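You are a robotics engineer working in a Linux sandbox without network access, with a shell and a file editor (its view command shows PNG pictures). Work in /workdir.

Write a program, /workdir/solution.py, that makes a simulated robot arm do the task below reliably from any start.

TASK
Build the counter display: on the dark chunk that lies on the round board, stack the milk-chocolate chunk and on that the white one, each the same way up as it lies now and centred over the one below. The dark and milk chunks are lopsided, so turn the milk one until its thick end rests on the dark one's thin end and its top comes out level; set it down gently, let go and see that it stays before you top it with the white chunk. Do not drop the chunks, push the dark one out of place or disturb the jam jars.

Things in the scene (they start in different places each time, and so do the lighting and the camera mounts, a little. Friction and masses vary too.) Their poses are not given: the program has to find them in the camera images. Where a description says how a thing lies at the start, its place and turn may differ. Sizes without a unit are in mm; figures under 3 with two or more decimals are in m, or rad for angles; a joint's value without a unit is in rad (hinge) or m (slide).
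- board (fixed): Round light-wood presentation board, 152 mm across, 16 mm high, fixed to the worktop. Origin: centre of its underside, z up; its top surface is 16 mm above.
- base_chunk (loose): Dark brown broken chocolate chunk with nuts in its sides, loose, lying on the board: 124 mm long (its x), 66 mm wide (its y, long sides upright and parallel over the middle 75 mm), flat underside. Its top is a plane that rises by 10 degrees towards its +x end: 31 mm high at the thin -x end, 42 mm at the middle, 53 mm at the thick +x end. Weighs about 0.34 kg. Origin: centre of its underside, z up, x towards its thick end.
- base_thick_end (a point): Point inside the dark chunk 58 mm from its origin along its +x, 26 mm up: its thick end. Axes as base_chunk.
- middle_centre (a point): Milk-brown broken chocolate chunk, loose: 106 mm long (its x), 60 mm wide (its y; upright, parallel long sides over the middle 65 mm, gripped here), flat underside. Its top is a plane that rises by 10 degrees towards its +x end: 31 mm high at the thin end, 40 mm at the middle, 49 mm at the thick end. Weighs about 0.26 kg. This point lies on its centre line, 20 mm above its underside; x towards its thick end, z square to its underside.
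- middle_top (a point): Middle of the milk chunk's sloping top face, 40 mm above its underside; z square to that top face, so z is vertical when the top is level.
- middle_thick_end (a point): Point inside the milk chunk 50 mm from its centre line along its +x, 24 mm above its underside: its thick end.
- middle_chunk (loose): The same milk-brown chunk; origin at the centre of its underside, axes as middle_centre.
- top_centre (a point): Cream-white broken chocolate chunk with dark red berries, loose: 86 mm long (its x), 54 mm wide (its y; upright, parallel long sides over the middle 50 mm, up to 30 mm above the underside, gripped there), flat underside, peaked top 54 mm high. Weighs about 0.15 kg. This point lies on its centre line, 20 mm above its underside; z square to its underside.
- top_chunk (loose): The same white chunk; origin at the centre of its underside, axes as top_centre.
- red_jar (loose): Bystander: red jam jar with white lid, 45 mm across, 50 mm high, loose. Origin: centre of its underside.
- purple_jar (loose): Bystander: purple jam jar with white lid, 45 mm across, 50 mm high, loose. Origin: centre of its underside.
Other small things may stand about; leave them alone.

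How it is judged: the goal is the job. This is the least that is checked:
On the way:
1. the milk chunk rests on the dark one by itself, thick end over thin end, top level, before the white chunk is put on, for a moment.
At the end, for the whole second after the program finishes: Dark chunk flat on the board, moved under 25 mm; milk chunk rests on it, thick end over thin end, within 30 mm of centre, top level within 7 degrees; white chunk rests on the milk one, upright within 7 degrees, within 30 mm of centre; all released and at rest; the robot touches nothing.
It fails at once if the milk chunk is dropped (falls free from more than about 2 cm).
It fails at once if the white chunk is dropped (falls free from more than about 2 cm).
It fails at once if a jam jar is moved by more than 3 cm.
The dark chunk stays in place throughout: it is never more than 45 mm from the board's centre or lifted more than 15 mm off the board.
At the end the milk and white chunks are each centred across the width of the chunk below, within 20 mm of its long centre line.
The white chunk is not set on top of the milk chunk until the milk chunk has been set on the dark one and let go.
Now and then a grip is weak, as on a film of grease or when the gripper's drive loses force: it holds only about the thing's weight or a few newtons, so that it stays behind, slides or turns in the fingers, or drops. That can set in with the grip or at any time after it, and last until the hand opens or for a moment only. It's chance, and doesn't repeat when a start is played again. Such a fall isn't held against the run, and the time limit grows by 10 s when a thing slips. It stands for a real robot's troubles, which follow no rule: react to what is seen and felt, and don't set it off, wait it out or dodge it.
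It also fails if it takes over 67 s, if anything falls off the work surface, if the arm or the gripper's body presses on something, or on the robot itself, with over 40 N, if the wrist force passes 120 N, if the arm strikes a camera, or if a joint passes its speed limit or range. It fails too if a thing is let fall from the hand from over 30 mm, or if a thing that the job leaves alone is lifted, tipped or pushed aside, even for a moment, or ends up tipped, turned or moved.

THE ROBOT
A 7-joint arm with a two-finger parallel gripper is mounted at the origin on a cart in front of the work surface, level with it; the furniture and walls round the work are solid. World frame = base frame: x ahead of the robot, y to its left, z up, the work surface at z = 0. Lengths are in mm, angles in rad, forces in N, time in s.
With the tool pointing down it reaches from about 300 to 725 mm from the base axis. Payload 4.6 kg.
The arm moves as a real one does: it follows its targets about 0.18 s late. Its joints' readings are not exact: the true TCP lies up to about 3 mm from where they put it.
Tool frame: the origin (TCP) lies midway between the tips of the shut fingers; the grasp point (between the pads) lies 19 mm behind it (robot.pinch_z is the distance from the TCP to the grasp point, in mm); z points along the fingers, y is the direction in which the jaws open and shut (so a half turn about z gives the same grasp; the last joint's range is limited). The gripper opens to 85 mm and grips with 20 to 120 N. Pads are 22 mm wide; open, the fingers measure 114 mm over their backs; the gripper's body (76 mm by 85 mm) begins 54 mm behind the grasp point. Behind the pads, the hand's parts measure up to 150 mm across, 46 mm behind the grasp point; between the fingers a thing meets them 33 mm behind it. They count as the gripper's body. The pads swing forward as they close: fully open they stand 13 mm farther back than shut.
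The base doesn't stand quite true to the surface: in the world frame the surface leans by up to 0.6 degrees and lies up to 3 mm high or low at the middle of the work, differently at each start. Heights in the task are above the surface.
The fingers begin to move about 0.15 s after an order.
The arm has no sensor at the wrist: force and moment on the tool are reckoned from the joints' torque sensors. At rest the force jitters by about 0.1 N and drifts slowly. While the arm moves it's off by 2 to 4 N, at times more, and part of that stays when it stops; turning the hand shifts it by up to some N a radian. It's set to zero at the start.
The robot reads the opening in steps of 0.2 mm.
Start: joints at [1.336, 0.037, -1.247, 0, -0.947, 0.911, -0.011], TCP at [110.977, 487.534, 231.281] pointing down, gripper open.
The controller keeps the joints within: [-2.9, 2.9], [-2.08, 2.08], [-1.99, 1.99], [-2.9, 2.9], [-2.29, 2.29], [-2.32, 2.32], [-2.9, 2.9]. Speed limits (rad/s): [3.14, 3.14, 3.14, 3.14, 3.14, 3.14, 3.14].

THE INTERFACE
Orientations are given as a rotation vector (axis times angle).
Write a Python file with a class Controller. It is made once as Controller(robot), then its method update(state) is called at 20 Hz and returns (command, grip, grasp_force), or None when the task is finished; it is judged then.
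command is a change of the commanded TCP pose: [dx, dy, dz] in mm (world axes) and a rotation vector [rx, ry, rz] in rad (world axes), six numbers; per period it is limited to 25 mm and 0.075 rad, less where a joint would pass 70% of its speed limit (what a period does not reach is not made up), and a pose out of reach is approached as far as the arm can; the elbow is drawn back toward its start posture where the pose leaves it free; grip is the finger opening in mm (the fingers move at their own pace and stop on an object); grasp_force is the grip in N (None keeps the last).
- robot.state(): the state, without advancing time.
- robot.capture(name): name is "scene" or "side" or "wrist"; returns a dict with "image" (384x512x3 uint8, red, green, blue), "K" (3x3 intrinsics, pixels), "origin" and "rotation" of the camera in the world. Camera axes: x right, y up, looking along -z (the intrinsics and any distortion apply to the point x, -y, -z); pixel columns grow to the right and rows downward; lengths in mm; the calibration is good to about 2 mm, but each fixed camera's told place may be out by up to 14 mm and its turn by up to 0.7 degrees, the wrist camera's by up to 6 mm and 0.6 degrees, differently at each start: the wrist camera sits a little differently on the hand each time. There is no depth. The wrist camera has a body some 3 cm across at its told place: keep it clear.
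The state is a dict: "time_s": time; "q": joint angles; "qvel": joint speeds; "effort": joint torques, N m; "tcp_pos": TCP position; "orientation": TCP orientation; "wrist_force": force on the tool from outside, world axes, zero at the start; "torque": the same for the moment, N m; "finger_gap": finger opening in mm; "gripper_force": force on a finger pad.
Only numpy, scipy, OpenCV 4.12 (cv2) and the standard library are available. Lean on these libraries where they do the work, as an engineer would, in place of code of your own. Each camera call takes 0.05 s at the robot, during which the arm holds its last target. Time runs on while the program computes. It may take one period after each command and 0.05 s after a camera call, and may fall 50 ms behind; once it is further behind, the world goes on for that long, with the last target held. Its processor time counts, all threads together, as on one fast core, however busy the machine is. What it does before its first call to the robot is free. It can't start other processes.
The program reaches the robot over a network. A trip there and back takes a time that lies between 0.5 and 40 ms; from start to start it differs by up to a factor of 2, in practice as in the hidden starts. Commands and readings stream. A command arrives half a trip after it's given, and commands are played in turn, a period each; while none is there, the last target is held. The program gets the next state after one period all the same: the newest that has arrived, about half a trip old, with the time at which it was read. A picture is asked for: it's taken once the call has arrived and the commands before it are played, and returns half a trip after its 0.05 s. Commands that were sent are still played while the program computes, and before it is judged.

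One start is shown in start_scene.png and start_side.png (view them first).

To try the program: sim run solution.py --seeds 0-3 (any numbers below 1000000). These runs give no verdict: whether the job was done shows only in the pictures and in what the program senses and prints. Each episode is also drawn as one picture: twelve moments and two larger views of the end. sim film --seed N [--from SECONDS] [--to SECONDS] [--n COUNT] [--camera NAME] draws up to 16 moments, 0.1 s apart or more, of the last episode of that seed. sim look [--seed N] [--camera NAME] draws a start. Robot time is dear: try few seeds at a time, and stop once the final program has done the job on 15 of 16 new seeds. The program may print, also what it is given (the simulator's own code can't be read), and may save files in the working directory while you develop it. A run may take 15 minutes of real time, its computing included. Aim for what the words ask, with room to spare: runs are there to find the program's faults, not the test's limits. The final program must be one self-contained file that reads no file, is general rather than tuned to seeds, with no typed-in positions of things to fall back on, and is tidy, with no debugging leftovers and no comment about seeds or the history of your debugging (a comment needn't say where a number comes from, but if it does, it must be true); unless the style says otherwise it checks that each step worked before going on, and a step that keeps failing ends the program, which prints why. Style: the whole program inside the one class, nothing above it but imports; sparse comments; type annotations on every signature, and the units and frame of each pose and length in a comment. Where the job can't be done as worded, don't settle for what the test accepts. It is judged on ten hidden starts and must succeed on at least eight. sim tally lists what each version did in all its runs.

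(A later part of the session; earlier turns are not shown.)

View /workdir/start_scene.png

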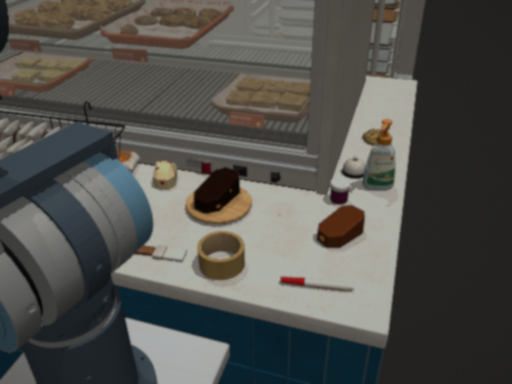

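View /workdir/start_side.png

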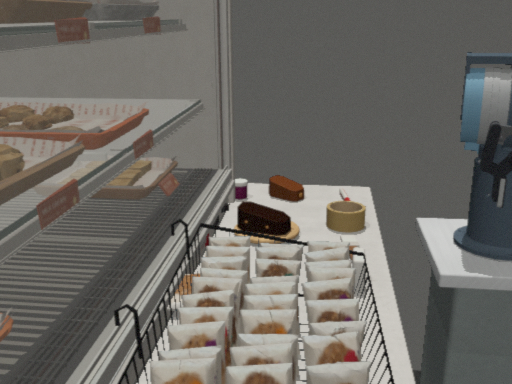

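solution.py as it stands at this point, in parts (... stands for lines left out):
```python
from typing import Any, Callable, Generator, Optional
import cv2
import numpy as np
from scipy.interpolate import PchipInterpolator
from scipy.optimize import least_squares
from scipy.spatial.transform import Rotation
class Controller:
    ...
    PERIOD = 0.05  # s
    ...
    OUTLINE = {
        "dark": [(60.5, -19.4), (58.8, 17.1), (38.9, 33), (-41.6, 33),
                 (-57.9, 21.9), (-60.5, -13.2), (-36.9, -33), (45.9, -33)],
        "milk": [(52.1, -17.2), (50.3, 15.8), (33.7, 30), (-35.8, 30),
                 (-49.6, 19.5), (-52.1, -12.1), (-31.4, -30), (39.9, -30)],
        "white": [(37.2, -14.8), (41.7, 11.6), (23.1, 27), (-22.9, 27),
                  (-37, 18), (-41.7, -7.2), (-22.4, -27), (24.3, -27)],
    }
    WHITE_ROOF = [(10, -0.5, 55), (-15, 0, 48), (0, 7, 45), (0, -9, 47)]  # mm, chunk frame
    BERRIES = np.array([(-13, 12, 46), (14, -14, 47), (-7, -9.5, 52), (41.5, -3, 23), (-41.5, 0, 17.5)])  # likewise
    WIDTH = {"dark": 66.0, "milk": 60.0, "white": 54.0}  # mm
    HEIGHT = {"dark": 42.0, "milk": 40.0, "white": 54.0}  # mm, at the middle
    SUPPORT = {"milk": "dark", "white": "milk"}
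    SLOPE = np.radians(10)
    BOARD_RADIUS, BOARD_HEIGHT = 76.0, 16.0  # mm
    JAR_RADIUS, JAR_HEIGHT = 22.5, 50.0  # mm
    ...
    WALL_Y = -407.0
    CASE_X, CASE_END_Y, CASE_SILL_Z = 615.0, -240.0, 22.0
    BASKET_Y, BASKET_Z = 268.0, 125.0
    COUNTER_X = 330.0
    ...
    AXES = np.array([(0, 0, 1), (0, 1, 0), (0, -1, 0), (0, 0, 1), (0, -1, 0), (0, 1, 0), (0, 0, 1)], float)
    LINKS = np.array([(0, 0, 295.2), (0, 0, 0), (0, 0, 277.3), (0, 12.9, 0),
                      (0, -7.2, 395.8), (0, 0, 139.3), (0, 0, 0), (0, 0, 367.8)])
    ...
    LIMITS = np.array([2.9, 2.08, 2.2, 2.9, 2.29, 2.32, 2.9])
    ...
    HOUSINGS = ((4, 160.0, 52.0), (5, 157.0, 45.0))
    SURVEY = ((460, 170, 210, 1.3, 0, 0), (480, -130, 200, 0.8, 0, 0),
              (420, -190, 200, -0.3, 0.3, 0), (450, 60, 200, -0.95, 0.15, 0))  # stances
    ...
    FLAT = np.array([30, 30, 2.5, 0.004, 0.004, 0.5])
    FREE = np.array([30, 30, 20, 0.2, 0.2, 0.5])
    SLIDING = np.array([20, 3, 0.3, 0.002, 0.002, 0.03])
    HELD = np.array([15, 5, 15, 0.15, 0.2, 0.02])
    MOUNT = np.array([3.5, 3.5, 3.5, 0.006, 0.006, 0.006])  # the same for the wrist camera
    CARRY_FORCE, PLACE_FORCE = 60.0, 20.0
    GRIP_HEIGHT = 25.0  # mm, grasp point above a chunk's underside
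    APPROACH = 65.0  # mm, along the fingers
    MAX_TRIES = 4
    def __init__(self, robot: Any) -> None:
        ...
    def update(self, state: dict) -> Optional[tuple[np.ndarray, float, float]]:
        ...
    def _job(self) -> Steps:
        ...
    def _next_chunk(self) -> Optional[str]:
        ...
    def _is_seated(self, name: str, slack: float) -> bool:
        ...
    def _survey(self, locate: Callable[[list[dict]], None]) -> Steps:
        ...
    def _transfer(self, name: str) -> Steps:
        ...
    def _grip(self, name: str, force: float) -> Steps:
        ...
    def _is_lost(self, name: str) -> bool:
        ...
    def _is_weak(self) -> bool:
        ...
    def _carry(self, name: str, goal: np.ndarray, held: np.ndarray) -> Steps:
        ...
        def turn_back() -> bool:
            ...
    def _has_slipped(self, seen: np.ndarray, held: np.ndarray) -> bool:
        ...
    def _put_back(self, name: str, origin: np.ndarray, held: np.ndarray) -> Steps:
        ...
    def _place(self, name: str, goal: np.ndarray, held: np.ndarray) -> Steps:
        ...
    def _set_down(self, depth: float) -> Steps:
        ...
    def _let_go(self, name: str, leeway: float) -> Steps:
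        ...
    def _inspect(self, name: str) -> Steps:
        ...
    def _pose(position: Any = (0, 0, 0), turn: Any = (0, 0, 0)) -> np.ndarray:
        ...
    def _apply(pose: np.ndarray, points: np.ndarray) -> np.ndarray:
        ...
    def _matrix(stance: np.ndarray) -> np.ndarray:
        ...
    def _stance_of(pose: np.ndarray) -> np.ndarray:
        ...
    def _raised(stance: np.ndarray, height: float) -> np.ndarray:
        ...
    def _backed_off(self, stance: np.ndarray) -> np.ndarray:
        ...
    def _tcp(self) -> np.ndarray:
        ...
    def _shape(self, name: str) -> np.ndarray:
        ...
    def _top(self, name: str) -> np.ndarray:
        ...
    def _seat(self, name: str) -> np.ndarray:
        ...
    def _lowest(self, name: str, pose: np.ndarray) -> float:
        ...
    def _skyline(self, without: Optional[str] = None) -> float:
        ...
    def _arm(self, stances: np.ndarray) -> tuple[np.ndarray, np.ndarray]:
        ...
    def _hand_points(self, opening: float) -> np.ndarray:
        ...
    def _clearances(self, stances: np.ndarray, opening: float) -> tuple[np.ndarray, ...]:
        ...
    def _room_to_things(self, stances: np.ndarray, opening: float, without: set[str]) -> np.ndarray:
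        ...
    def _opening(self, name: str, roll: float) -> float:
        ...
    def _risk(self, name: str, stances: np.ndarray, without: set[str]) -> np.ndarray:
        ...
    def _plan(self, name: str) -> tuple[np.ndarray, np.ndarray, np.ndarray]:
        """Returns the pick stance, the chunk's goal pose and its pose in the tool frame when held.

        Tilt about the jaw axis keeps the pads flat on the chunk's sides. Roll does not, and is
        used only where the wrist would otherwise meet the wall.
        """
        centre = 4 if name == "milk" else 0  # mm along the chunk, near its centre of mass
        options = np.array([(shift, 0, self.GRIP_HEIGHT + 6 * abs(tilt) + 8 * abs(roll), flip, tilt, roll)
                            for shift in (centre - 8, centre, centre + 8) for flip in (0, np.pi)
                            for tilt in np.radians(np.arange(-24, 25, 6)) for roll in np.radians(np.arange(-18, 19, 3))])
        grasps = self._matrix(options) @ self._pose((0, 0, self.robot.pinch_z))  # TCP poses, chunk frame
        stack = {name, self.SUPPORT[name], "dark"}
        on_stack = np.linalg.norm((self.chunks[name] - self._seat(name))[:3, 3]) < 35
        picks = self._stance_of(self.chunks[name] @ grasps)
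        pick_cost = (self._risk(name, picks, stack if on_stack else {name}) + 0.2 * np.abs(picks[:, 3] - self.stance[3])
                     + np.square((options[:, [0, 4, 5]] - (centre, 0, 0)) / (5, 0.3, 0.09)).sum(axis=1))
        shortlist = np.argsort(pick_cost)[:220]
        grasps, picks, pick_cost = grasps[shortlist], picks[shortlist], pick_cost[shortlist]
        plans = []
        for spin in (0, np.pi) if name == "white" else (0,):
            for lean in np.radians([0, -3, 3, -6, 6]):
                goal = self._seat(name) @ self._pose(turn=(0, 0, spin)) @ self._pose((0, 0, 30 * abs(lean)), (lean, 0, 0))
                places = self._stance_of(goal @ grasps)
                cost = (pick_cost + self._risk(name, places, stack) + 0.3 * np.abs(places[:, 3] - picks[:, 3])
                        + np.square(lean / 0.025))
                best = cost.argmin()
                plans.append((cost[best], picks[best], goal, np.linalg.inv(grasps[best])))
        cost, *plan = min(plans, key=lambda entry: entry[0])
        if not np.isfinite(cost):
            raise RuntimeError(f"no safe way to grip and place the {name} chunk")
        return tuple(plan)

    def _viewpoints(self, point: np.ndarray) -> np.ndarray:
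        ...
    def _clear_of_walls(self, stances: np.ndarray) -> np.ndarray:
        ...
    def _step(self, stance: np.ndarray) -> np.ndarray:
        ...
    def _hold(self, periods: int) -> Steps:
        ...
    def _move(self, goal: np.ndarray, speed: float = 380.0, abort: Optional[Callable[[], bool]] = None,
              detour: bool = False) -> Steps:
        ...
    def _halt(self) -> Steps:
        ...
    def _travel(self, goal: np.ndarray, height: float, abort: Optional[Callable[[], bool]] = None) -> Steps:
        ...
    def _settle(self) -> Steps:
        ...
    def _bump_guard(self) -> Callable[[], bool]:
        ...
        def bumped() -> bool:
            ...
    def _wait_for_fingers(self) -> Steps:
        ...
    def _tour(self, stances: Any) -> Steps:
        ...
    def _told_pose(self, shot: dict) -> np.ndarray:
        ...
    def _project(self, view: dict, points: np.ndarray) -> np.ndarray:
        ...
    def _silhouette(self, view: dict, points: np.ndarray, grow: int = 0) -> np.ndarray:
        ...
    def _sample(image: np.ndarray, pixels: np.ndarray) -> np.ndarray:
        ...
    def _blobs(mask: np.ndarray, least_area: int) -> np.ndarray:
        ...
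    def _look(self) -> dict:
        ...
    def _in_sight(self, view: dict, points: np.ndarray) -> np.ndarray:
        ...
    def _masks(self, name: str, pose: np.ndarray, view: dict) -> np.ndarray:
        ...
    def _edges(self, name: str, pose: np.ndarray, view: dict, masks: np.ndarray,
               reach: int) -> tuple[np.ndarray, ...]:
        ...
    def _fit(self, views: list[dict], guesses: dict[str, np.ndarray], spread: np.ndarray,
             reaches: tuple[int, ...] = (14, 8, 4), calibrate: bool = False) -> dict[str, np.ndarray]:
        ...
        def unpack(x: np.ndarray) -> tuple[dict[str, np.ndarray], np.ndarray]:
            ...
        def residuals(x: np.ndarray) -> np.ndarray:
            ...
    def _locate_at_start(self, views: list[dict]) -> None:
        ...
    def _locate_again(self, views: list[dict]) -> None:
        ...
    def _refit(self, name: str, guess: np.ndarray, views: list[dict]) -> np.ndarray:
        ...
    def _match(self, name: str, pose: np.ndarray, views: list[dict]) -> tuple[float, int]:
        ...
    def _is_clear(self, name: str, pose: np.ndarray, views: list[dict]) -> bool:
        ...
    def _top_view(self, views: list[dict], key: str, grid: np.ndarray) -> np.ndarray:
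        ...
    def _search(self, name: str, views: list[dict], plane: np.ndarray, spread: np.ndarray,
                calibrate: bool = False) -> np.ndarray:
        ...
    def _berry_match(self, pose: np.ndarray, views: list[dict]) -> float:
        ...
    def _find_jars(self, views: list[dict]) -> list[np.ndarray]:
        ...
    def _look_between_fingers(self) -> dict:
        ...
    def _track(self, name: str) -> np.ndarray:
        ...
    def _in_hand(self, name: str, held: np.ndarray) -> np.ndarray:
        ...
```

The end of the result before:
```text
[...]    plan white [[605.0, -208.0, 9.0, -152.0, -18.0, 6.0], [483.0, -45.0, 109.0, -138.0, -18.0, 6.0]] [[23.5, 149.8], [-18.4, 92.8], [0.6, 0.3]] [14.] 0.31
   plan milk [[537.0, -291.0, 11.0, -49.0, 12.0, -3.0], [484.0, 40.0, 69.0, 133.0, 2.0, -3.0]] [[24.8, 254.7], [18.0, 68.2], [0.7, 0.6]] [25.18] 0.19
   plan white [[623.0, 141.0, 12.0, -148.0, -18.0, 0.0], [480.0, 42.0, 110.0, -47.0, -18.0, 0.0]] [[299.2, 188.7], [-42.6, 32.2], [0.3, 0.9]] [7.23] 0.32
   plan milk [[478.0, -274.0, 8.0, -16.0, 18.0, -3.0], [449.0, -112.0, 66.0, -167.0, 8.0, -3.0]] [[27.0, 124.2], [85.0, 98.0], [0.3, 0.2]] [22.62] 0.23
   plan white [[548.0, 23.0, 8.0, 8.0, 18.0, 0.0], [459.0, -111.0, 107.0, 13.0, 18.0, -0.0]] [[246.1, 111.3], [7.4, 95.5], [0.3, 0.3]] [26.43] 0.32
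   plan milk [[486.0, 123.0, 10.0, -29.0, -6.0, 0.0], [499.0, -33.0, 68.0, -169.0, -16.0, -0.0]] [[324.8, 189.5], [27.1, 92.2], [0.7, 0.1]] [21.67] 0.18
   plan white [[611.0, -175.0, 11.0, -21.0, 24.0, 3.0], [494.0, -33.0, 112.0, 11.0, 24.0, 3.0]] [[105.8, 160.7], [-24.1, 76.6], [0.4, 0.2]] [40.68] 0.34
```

```bash
cd /workdir; python3 - <<'E'
s=open('solution.py').read()
a="                     + np.square((options[:, [0, 4, 5]] - (centre, 0, 0)) / (5, 0.3, 0.09)).sum(axis=1))"
assert a in s
s=s.replace(a,a[:-1]+"\n                     + 12 * np.abs(options[:, 5]))")
open('solution.py','w').write(s)
E
python3 mk.py; for s in 8-9 100-105; do sim run dbg.py --seeds $s | cut -c1-200 | grep -v -e printed -e drawn; done
```

```text
seed 8: ran (58.51 s, 3.69 s of it while the program computed)
  peaks (forces smoothed over 0.04 s; joint_speed as a share of its limit): {'wrist_N': 25.91, 'joint_speed': 0.65}
    6.5 located 4 [('dark', [501.1, 1.3, 16.7, 9.6], 0.95, 172), ('milk', [451.0, -283.6, -0.8, -106.7], 0.95, 76), ('white', [494.0, 205.9, -1.1, 162.3], 0.91, 84)]
    6.5 plan milk [[449, -291, 7, 73, -12, 0], [498, 1, 66, 10, -2, 0]] [[26.9, 249.6], [85.7, 4.3], [0.6, 0.7]] [59.]
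    12.4 inhand [-0.1, -1.5, 1.4, -0.4, -0.0, -0.5] gap 59.0 f 65 m 0.97
    15.4 inhand [-0.2, 0.2, 0.2, 0.0, -0.0, 0.3] gap 59.0 f 65 m 0.84
    17.1 down 4.0
    19.4 letgo True 0.1/0.7 0.1/0.0 0.0/0.0 0.0/0.0 0.1/0.0 0.1/0.0
    23.2 INSPECT milk True [ 0.84 70.  ] [[-1.2, 0.6, 0.2, 0.5, -0.0, 0.0]]
    23.2 plan white [[499, 208, 9, 162, 12, -12], [498, -4, 110, 10, 12, -12]] [[314.6, 302.1], [10.3, 46.3], [0.2, 0.4]] [4.]
    28.8 inhand [0.0, 0.0, 0.0, 0.0, 0.0, 0.0] gap 54.0 f 61 m 0.19
    32.6 inhand [0.0, 0.0, 0.0, 0.0, 0.0, 0.0] gap 54.0 f 61 m 0.39
    34.6 down 6.0
    40.1 letgo True 0.2/8.0 0.3/7.0 0.1/6.8 -0.1/6.2 -0.1/6.0 0.2/5.5 -0.1/4.9 0.4/4.3 0.3/3.2 0.4/3.0 0.8/2.3 0.6/1.4 0.7/1.2 0.5/0.7 0.9/0.2 0.6/0.1 0.6/0.0 0.6/0.0 0.7/0.0 0.6/0.0
    44.0 INSPECT white False [  0.41 120.  ] [[-1.2, 0.6, 0.2, 0.5, -0.0, 0.0], [0.4, -1.5, -1.1, 0.4, 0.0, -0.1]]
    50.2 located 4 [('dark', [501.8, 1.7, 17.9, 9.3], 0.95, 48), ('milk', [506.7, 0.8, 59.6, -171.9, 10.2, -0.4], 0.75, 41), ('white', [502.4, -1.1, 99.6, 10.1], 0.46, 138)]
    55.5 located 8 [('dark', [500.7, 1.3, 18.5, 9.2], 0.93, 91), ('milk', [506.9, 1.2, 60.3, -171.2, 10.2, -0.2], 0.67, 86), ('white', [502.1, -1.0, 99.0, 10.0], 0.49, 378)]
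    Done: the stack stands.
    saved 31
seed 9: ran (41.52 s, 0.97 s of it while the program computed)
  peaks (forces smoothed over 0.04 s; joint_speed as a share of its limit): {'wrist_N': 28.82, 'joint_speed': 0.64}
    6.6 located 4 [('dark', [590.8, -201.6, 14.4, 32.6], 0.92, 74), ('milk', [433.5, -267.5, 0.3, -133.2], 0.91, 89), ('white', [402.3, 142.7, -1.4, -137.0], 0.85, 140)]
    6.6 plan milk [[431, -273, 8, -133, 6, 6], [591, -204, 64, -147, -4, 6]] [[27.5, 58.7], [120.0, -22.1], [0.5, 0.7]] [34.]
    11.5 inhand [1.2, 1.6, -0.1, -0.4, 0.0, 0.6] gap 60.0 f 64 m 0.88
    13.6 inhand [-0.1, -0.0, -0.4, 0.2, 0.0, -0.1] gap 60.0 f 64 m 0.42
    15.2 down 3.3
    20.2 letgo True -0.0/0.9 0.1/0.5 0.3/0.4 0.1/0.5 0.3/0.4 -0.1/0.3 0.1/0.3 -0.0/0.1 0.3/0.1 0.2/0.1 0.6/0.1 0.0/0.1 0.5/0.0 0.3/0.0 0.3/0.0 0.4/0.0
    23.6 INSPECT milk True [ 0.77 42.  ] [[-1.5, 0.3, 1.6, -0.2, -0.0, 0.0]]
    23.6 plan white [[404, 143, 6, -137, -6, 3], [593, -202, 106, -148, -6, 3]] [[349.9, 38.6], [156.7, -24.7], [0.2, 0.7]] [62.]
    28.0 inhand [1.8, 2.4, -1.8, -0.2, 0.0, 1.9] gap 52.8 f 63 m 0.92
    30.8 inhand [0.1, -0.7, 0.5, -0.1, -0.0, -1.5] gap 52.8 f 63 m 0.80
    32.9 down 6.3
    36.3 letgo True 0.5/0.7 0.5/0.2 0.5/0.2 0.5/0.0 0.5/0.0 0.5/0.0 0.5/0.0 0.5/0.0
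    40.0 INSPECT white True [ 0.82 85.  ] [[-0.5, -0.1, 1.6, -0.4, -0.0, 0.0], [0.5, -0.5, 0.2, -179.6, -0.0, 0.1]]
    Done: the stack stands.
    saved 30
2 run
seed 100: ran (49.8 s, 1.37 s of it while the program computed)
  peaks (forces smoothed over 0.04 s; joint_speed as a share of its limit): {'wrist_N': 18.19, 'joint_speed': 0.64}
    6.6 located 4 [('dark', [522.6, -86.6, 16.8, 2.7], 0.9, 167), ('milk', [496.3, -273.6, 0.1, -102.1], 0.83, 83), ('white', [400.4, 180.1, -0.5, -156.1], 0.85, 120)]
    6.6 plan milk [[495, -281, 8, 78, -12, 0], [519, -87, 66, 3, -2, 0]] [[37.9, 158.9], [41.1, -16.9], [0.7, 0.8]] [30.]
    11.9 HALT 59.6 [0.77834088 1.17885729 1.13783124]
    12.3 inhand [-0.4, -1.6, 0.4, -0.1, -0.0, -0.7] gap 60.0 f 6 m 0.94
    The grip on the milk chunk is not sound.
    12.6 inhand [-0.1, 0.0, 0.1, 0.0, -0.0, 0.1] gap 60.0 f 6 m 0.95
    13.5 down 2.3
    17.3 INSPECT milk True [  0.87 115.  ] [[50.1, 184.9, -50.9, 75.5, -2.5, -9.7]]
    17.3 plan milk [[495, -281, 9, 78, -12, 0], [519, -87, 66, 3, -2, 0]] [[38.6, 158.9], [40.4, -16.9], [0.7, 0.8]] [29.]
    20.7 inhand [0.9, -1.5, -0.7, -0.0, -0.0, -0.4] gap 59.0 f 65 m 0.94
    23.4 inhand [-0.3, -0.2, 1.0, -0.3, -0.0, -1.5] gap 59.0 f 65 m 0.71
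    24.9 down 2.8
    29.1 letgo True 0.2/1.0 0.1/0.8 0.1/0.7 0.1/0.8 0.1/0.8 0.1/0.5 0.1/0.5 0.2/0.2 0.1/0.1 0.1/0.0 0.1/0.0 0.2/0.0 0.1/0.0
    32.5 INSPECT milk True [ 0.93 65.  ] [[-1.3, 0.2, 0.3, 0.3, -0.0, 0.0]]
    32.5 plan white [[402, 181, 7, 24, 6, 0], [525, -87, 107, 3, 6, 0]] [[378.4, 156.3], [121.8, -2.0], [0.3, 0.7]] [16.]
    36.9 inhand [1.7, -1.5, -1.9, -0.1, -0.0, -0.3] gap 52.6 f 63 m 0.78
    39.5 inhand [-1.3, 0.2, 0.8, 0.8, -0.0, 0.1] gap 52.6 f 63 m 0.74
    41.7 down 7.4
    44.5 letgo True 0.6/1.0 0.4/0.1 0.6/0.0 0.7/0.0 0.6/0.0 0.6/0.0
    48.3 INSPECT white True [  0.85 117.  ] [[-1.3, 0.2, 0.3, 0.3, -0.0, 0.0], [-0.5, -0.5, -1.0, 179.4, -0.0, 0.1]]
    Done: the stack stands.
    saved 35
seed 101: ran (40.24 s, 1.13 s of it while the program computed)
  peaks (forces smoothed over 0.04 s; joint_speed as a share of its limit): {'wrist_N': 21.22, 'joint_speed': 0.64}
    6.5 located 4 [('dark', [536.6, -79.0, 13.9, -3.6], 0.93, 161), ('milk', [479.3, -288.2, -3.4, -48.6], 0.92, 72), ('white', [466.0, 128.8, -3.8, -151.2], 0.9, 151)]
    6.5 plan milk [[484, -295, 5, 131, -12, 3], [533, -78, 64, -4, -2, 3]] [[21.3, 147.2], [71.8, -27.9], [0.2, 0.8]] [61.]
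    13.0 inhand [-2.6, -2.9, 4.0, -0.7, -0.0, -2.9] gap 59.0 f 72 m 0.96
    16.4 inhand [-0.9, -0.1, 1.9, -0.3, -0.0, -2.0] gap 59.0 f 72 m 0.74
    17.6 down 0.4
    21.4 letgo True 0.1/1.2 -0.0/0.8 0.0/0.7 0.0/0.8 0.0/0.8 -0.1/0.6 -0.1/0.5 -0.1/0.6 -0.0/0.6 -0.1/0.5 -0.0/0.6 -0.1/0.6 -0.1/0.4 -0.1/0.5 -0.1/0.2 -0.3/0.0 -0.1/0.0 -0.1/0.0 -0.1/0.0 -0.1/0.0
    24.8 INSPECT milk True [ 0.95 68.  ] [[-0.6, 0.3, 0.8, 0.1, -0.0, 0.0]]
    24.8 plan white [[469, 131, 4, 29, 12, 0], [540, -79, 105, -3, 12, 0]] [[313.1, 170.5], [71.2, 2.0], [0.2, 0.6]] [59.]
    28.9 inhand [0.4, -1.4, -1.5, 0.1, -0.0, 1.0] gap 52.6 f 63 m 0.90
    31.3 inhand [-0.7, -0.8, -0.7, -0.6, -0.0, -1.8] gap 52.6 f 63 m 0.83
    33.5 down 7.6
    35.0 letgo True 0.4/0.5 0.4/0.3 0.3/0.1 0.4/0.1 0.3/0.0 0.3/0.0 0.3/0.0
    38.8 INSPECT white True [  0.84 118.  ] [[0.8, 0.7, 0.8, 0.0, -0.0, 0.0], [0.5, -0.4, -0.0, -178.5, 0.1, -0.0]]
    Done: the stack stands.
    saved 34
seed 102: ran (41.59 s, 1.22 s of it while the program computed)
  peaks (forces smoothed over 0.04 s; joint_speed as a share of its limit): {'wrist_N': 18.28, 'joint_speed': 0.64}
    6.5 located 4 [('dark', [513.7, -72.2, 14.1, -0.4], 0.92, 178), ('milk', [530.7, 113.3, -2.3, -94.5], 0.87, 126), ('white', [572.4, -234.5, -4.9, -109.0], 0.89, 120)]
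    6.5 plan milk [[530, 109, 4, 85, 0, 0], [514, -72, 63, 0, 10, 0]] [[334.8, 173.3], [9.8, 20.4], [0.7, 0.5]] [53.]
    12.4 inhand [0.9, -1.4, 0.3, -0.4, -0.0, -0.4] gap 59.2 f 65 m 0.85
    15.2 inhand [0.1, 0.8, -0.1, -0.1, 0.0, 1.9] gap 59.2 f 65 m 0.75
    16.9 down 4.6
    19.8 letgo True 0.7/1.0 0.7/0.9 0.6/0.8 0.6/0.4 0.6/0.5 0.7/0.5 0.8/0.5 0.4/0.4 0.8/0.4 0.6/0.4 0.7/0.1 0.6/0.0 0.7/0.0 0.6/0.0 0.7/0.0
    23.2 INSPECT milk True [ 0.8 73. ] [[-1.0, 0.7, 0.5, 0.8, -0.0, 0.0]]
    23.2 plan white [[573, -237, 3, -109, 6, 3], [515, -72, 105, 0, 6, 3]] [[49.9, 154.7], [-31.6, 8.3], [0.9, 0.6]] [4.]
    28.1 inhand [1.9, 1.4, -0.5, -0.1, 0.0, 0.7] gap 52.8 f 63 m 0.88
    31.3 inhand [0.0, 0.0, -0.5, 0.4, 0.0, -0.1] gap 52.8 f 63 m 0.84
    33.4 down 7.4
    36.4 letgo True 0.8/0.8 0.8/0.1 1.0/0.0 0.9/0.1 0.9/0.0 1.0/0.0
    40.1 INSPECT white True [  0.74 117.  ] [[-0.4, 1.0, 0.5, 0.5, -0.0, 0.0], [0.3, -0.7, 1.9, 2.9, 0.0, -0.1]]
    Done: the stack stands.
    saved 32
seed 103: ran (40.06 s, 1.11 s of it while the program computed)
  peaks (forces smoothed over 0.04 s; joint_speed as a share of its limit): {'wrist_N': 23.28, 'joint_speed': 0.64}
    6.6 located 4 [('dark', [513.8, -140.5, 12.2, 24.4], 0.76, 148), ('milk', [500.8, 116.7, -2.8, -40.0], 0.8, 139), ('white', [386.9, -224.7, -3.8, 117.6], 0.87, 141)]
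    6.6 plan milk [[504, 114, 3, -40, 0, 0], [515, -140, 61, -156, -10, 0]] [[337.9, 79.7], [34.9, 60.3], [0.6, 0.5]] [15.]
    11.0 inhand [0.4, 0.7, 0.2, 0.1, 0.0, -0.5] gap 59.0 f 65 m 0.83
    14.1 inhand [-0.8, 0.4, 0.4, -0.5, 0.0, 0.3] gap 59.0 f 65 m 0.28
    15.5 down 1.8
    17.9 letgo True 0.5/0.5 0.6/0.2 0.2/0.2 -0.1/0.1 -0.1/0.1 -0.1/0.1 0.2/0.0 0.1/0.0
    21.3 INSPECT milk True [ 0.79 75.  ] [[-0.2, -0.7, 1.6, 0.6, -0.0, 0.0]]
    21.3 plan white [[386, -225, 3, -62, 0, -3], [512, -139, 103, -155, 0, -3]] [[31.1, 88.6], [152.2, 47.5], [0.4, 0.5]] [2.]
    26.0 inhand [0.3, -1.0, -2.8, 0.2, 0.0, -0.3] gap 52.8 f 63 m 0.93
    29.1 inhand [-0.0, 0.1, -0.1, -0.2, 0.0, 0.1] gap 52.8 f 63 m 0.91
    31.2 down 7.5
    34.8 letgo True 0.3/1.1 0.5/0.3 0.7/0.2 0.6/0.1 0.7/0.0 0.8/0.0 0.8/0.0 0.8/0.0
    38.6 INSPECT white True [  0.79 120.  ] [[-0.4, -1.2, 1.6, 0.1, -0.0, 0.0], [-0.1, 0.1, -1.0, 1.7, 0.0, -0.1]]
    Done: the stack stands.
    saved 33
seed 104: ran (44.99 s, 1.07 s of it while the program computed)
  peaks (forces smoothed over 0.04 s; joint_speed as a share of its limit): {'wrist_N': 19.68, 'joint_speed': 0.64}
    6.5 located 4 [('dark', [481.0, -14.0, 15.8, -22.9], 0.88, 189), ('milk', [507.6, -266.8, 0.3, -67.7], 0.92, 93), ('white', [583.0, 189.5, 1.1, 177.8], 0.83, 72)]
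    6.5 plan milk [[511, -274, 8, 112, -12, 0], [478, -13, 65, -23, -2, 0]] [[40.8, 229.1], [35.2, 41.5], [0.6, 0.6]] [46.]
    13.0 inhand [0.1, -1.7, -1.7, -0.3, -0.0, -0.1] gap 59.0 f 65 m 0.93
    16.9 inhand [0.0, 0.0, 0.1, -0.1, 0.0, 0.1] gap 59.0 f 65 m 0.88
    18.5 down 3.7
    20.9 letgo True -0.3/1.0 -0.2/0.3 -0.1/0.1 -0.0/0.0 -0.1/0.0 -0.1/0.0 -0.1/0.0
    24.7 INSPECT milk True [ 0.79 72.  ] [[-1.6, 0.7, 1.1, 0.7, -0.0, -0.0]]
    24.7 plan white [[587, 190, 10, 178, -12, -3], [485, -15, 108, 158, -12, -3]] [[387.4, 244.5], [5.1, 95.5], [0.1, 0.1]] [6.]
    30.9 inhand [-1.0, 1.6, -3.1, -0.0, 0.0, 0.4] gap 52.6 f 63 m 0.91
    33.5 inhand [-0.0, 0.1, -0.1, 0.1, -0.0, 0.3] gap 52.6 f 63 m 0.88
    35.6 down 7.4
    39.3 letgo True 1.2/0.9 1.3/0.3 1.4/0.1 1.4/0.1 1.4/0.1 1.4/0.1 1.4/0.0
    43.6 INSPECT white True [  0.89 120.  ] [[1.2, 1.5, 1.1, 0.8, -0.0, -0.0], [0.9, 2.1, -0.9, -178.6, -0.0, -0.1]]
    Done: the stack stands.
    saved 37
seed 105: ran (26.49 s, 0.89 s of it while the program computed)
  peaks (forces smoothed over 0.04 s; joint_speed as a share of its limit): {'wrist_N': 17.62, 'joint_speed': 0.64}
    6.5 located 4 [('dark', [478.5, -65.2, 16.1, 7.2], 0.93, 179), ('milk', [492.3, 113.6, -1.1, -40.5], 0.91, 145), ('white', [496.2, -255.2, -0.7, -171.9], 0.9, 91)]
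    6.5 plan milk [[494, 112, 6, -41, -6, 0], [481, -65, 66, -173, -16, 0]] [[310.1, 166.1], [28.9, 112.5], [0.7, 0.2]] [40.]
    10.9 inhand [0.1, 0.5, 0.7, 0.2, 0.0, -0.8] gap 59.2 f 65 m 0.89
    14.3 inhand [0.3, -0.3, 0.1, 0.0, 0.0, -0.3] gap 59.2 f 65 m 0.73
    15.9 down 3.5
    20.3 letgo True -0.5/1.3 0.8/0.9 0.2/1.2 -0.5/1.2 0.2/1.0 -0.1/0.6 -0.1/0.5 0.2/0.3 0.4/0.2 0.0/0.0 -0.1/0.0 0.9/0.0 -0.1/0.0 0.1/0.0 -0.0/0.0 -0.8/0.0 0.6/0.0 0.3/0.0 0.4/0.0 0.7/0.0
    Stopped: the arm does not reach its target
    saved 36
6 run
```

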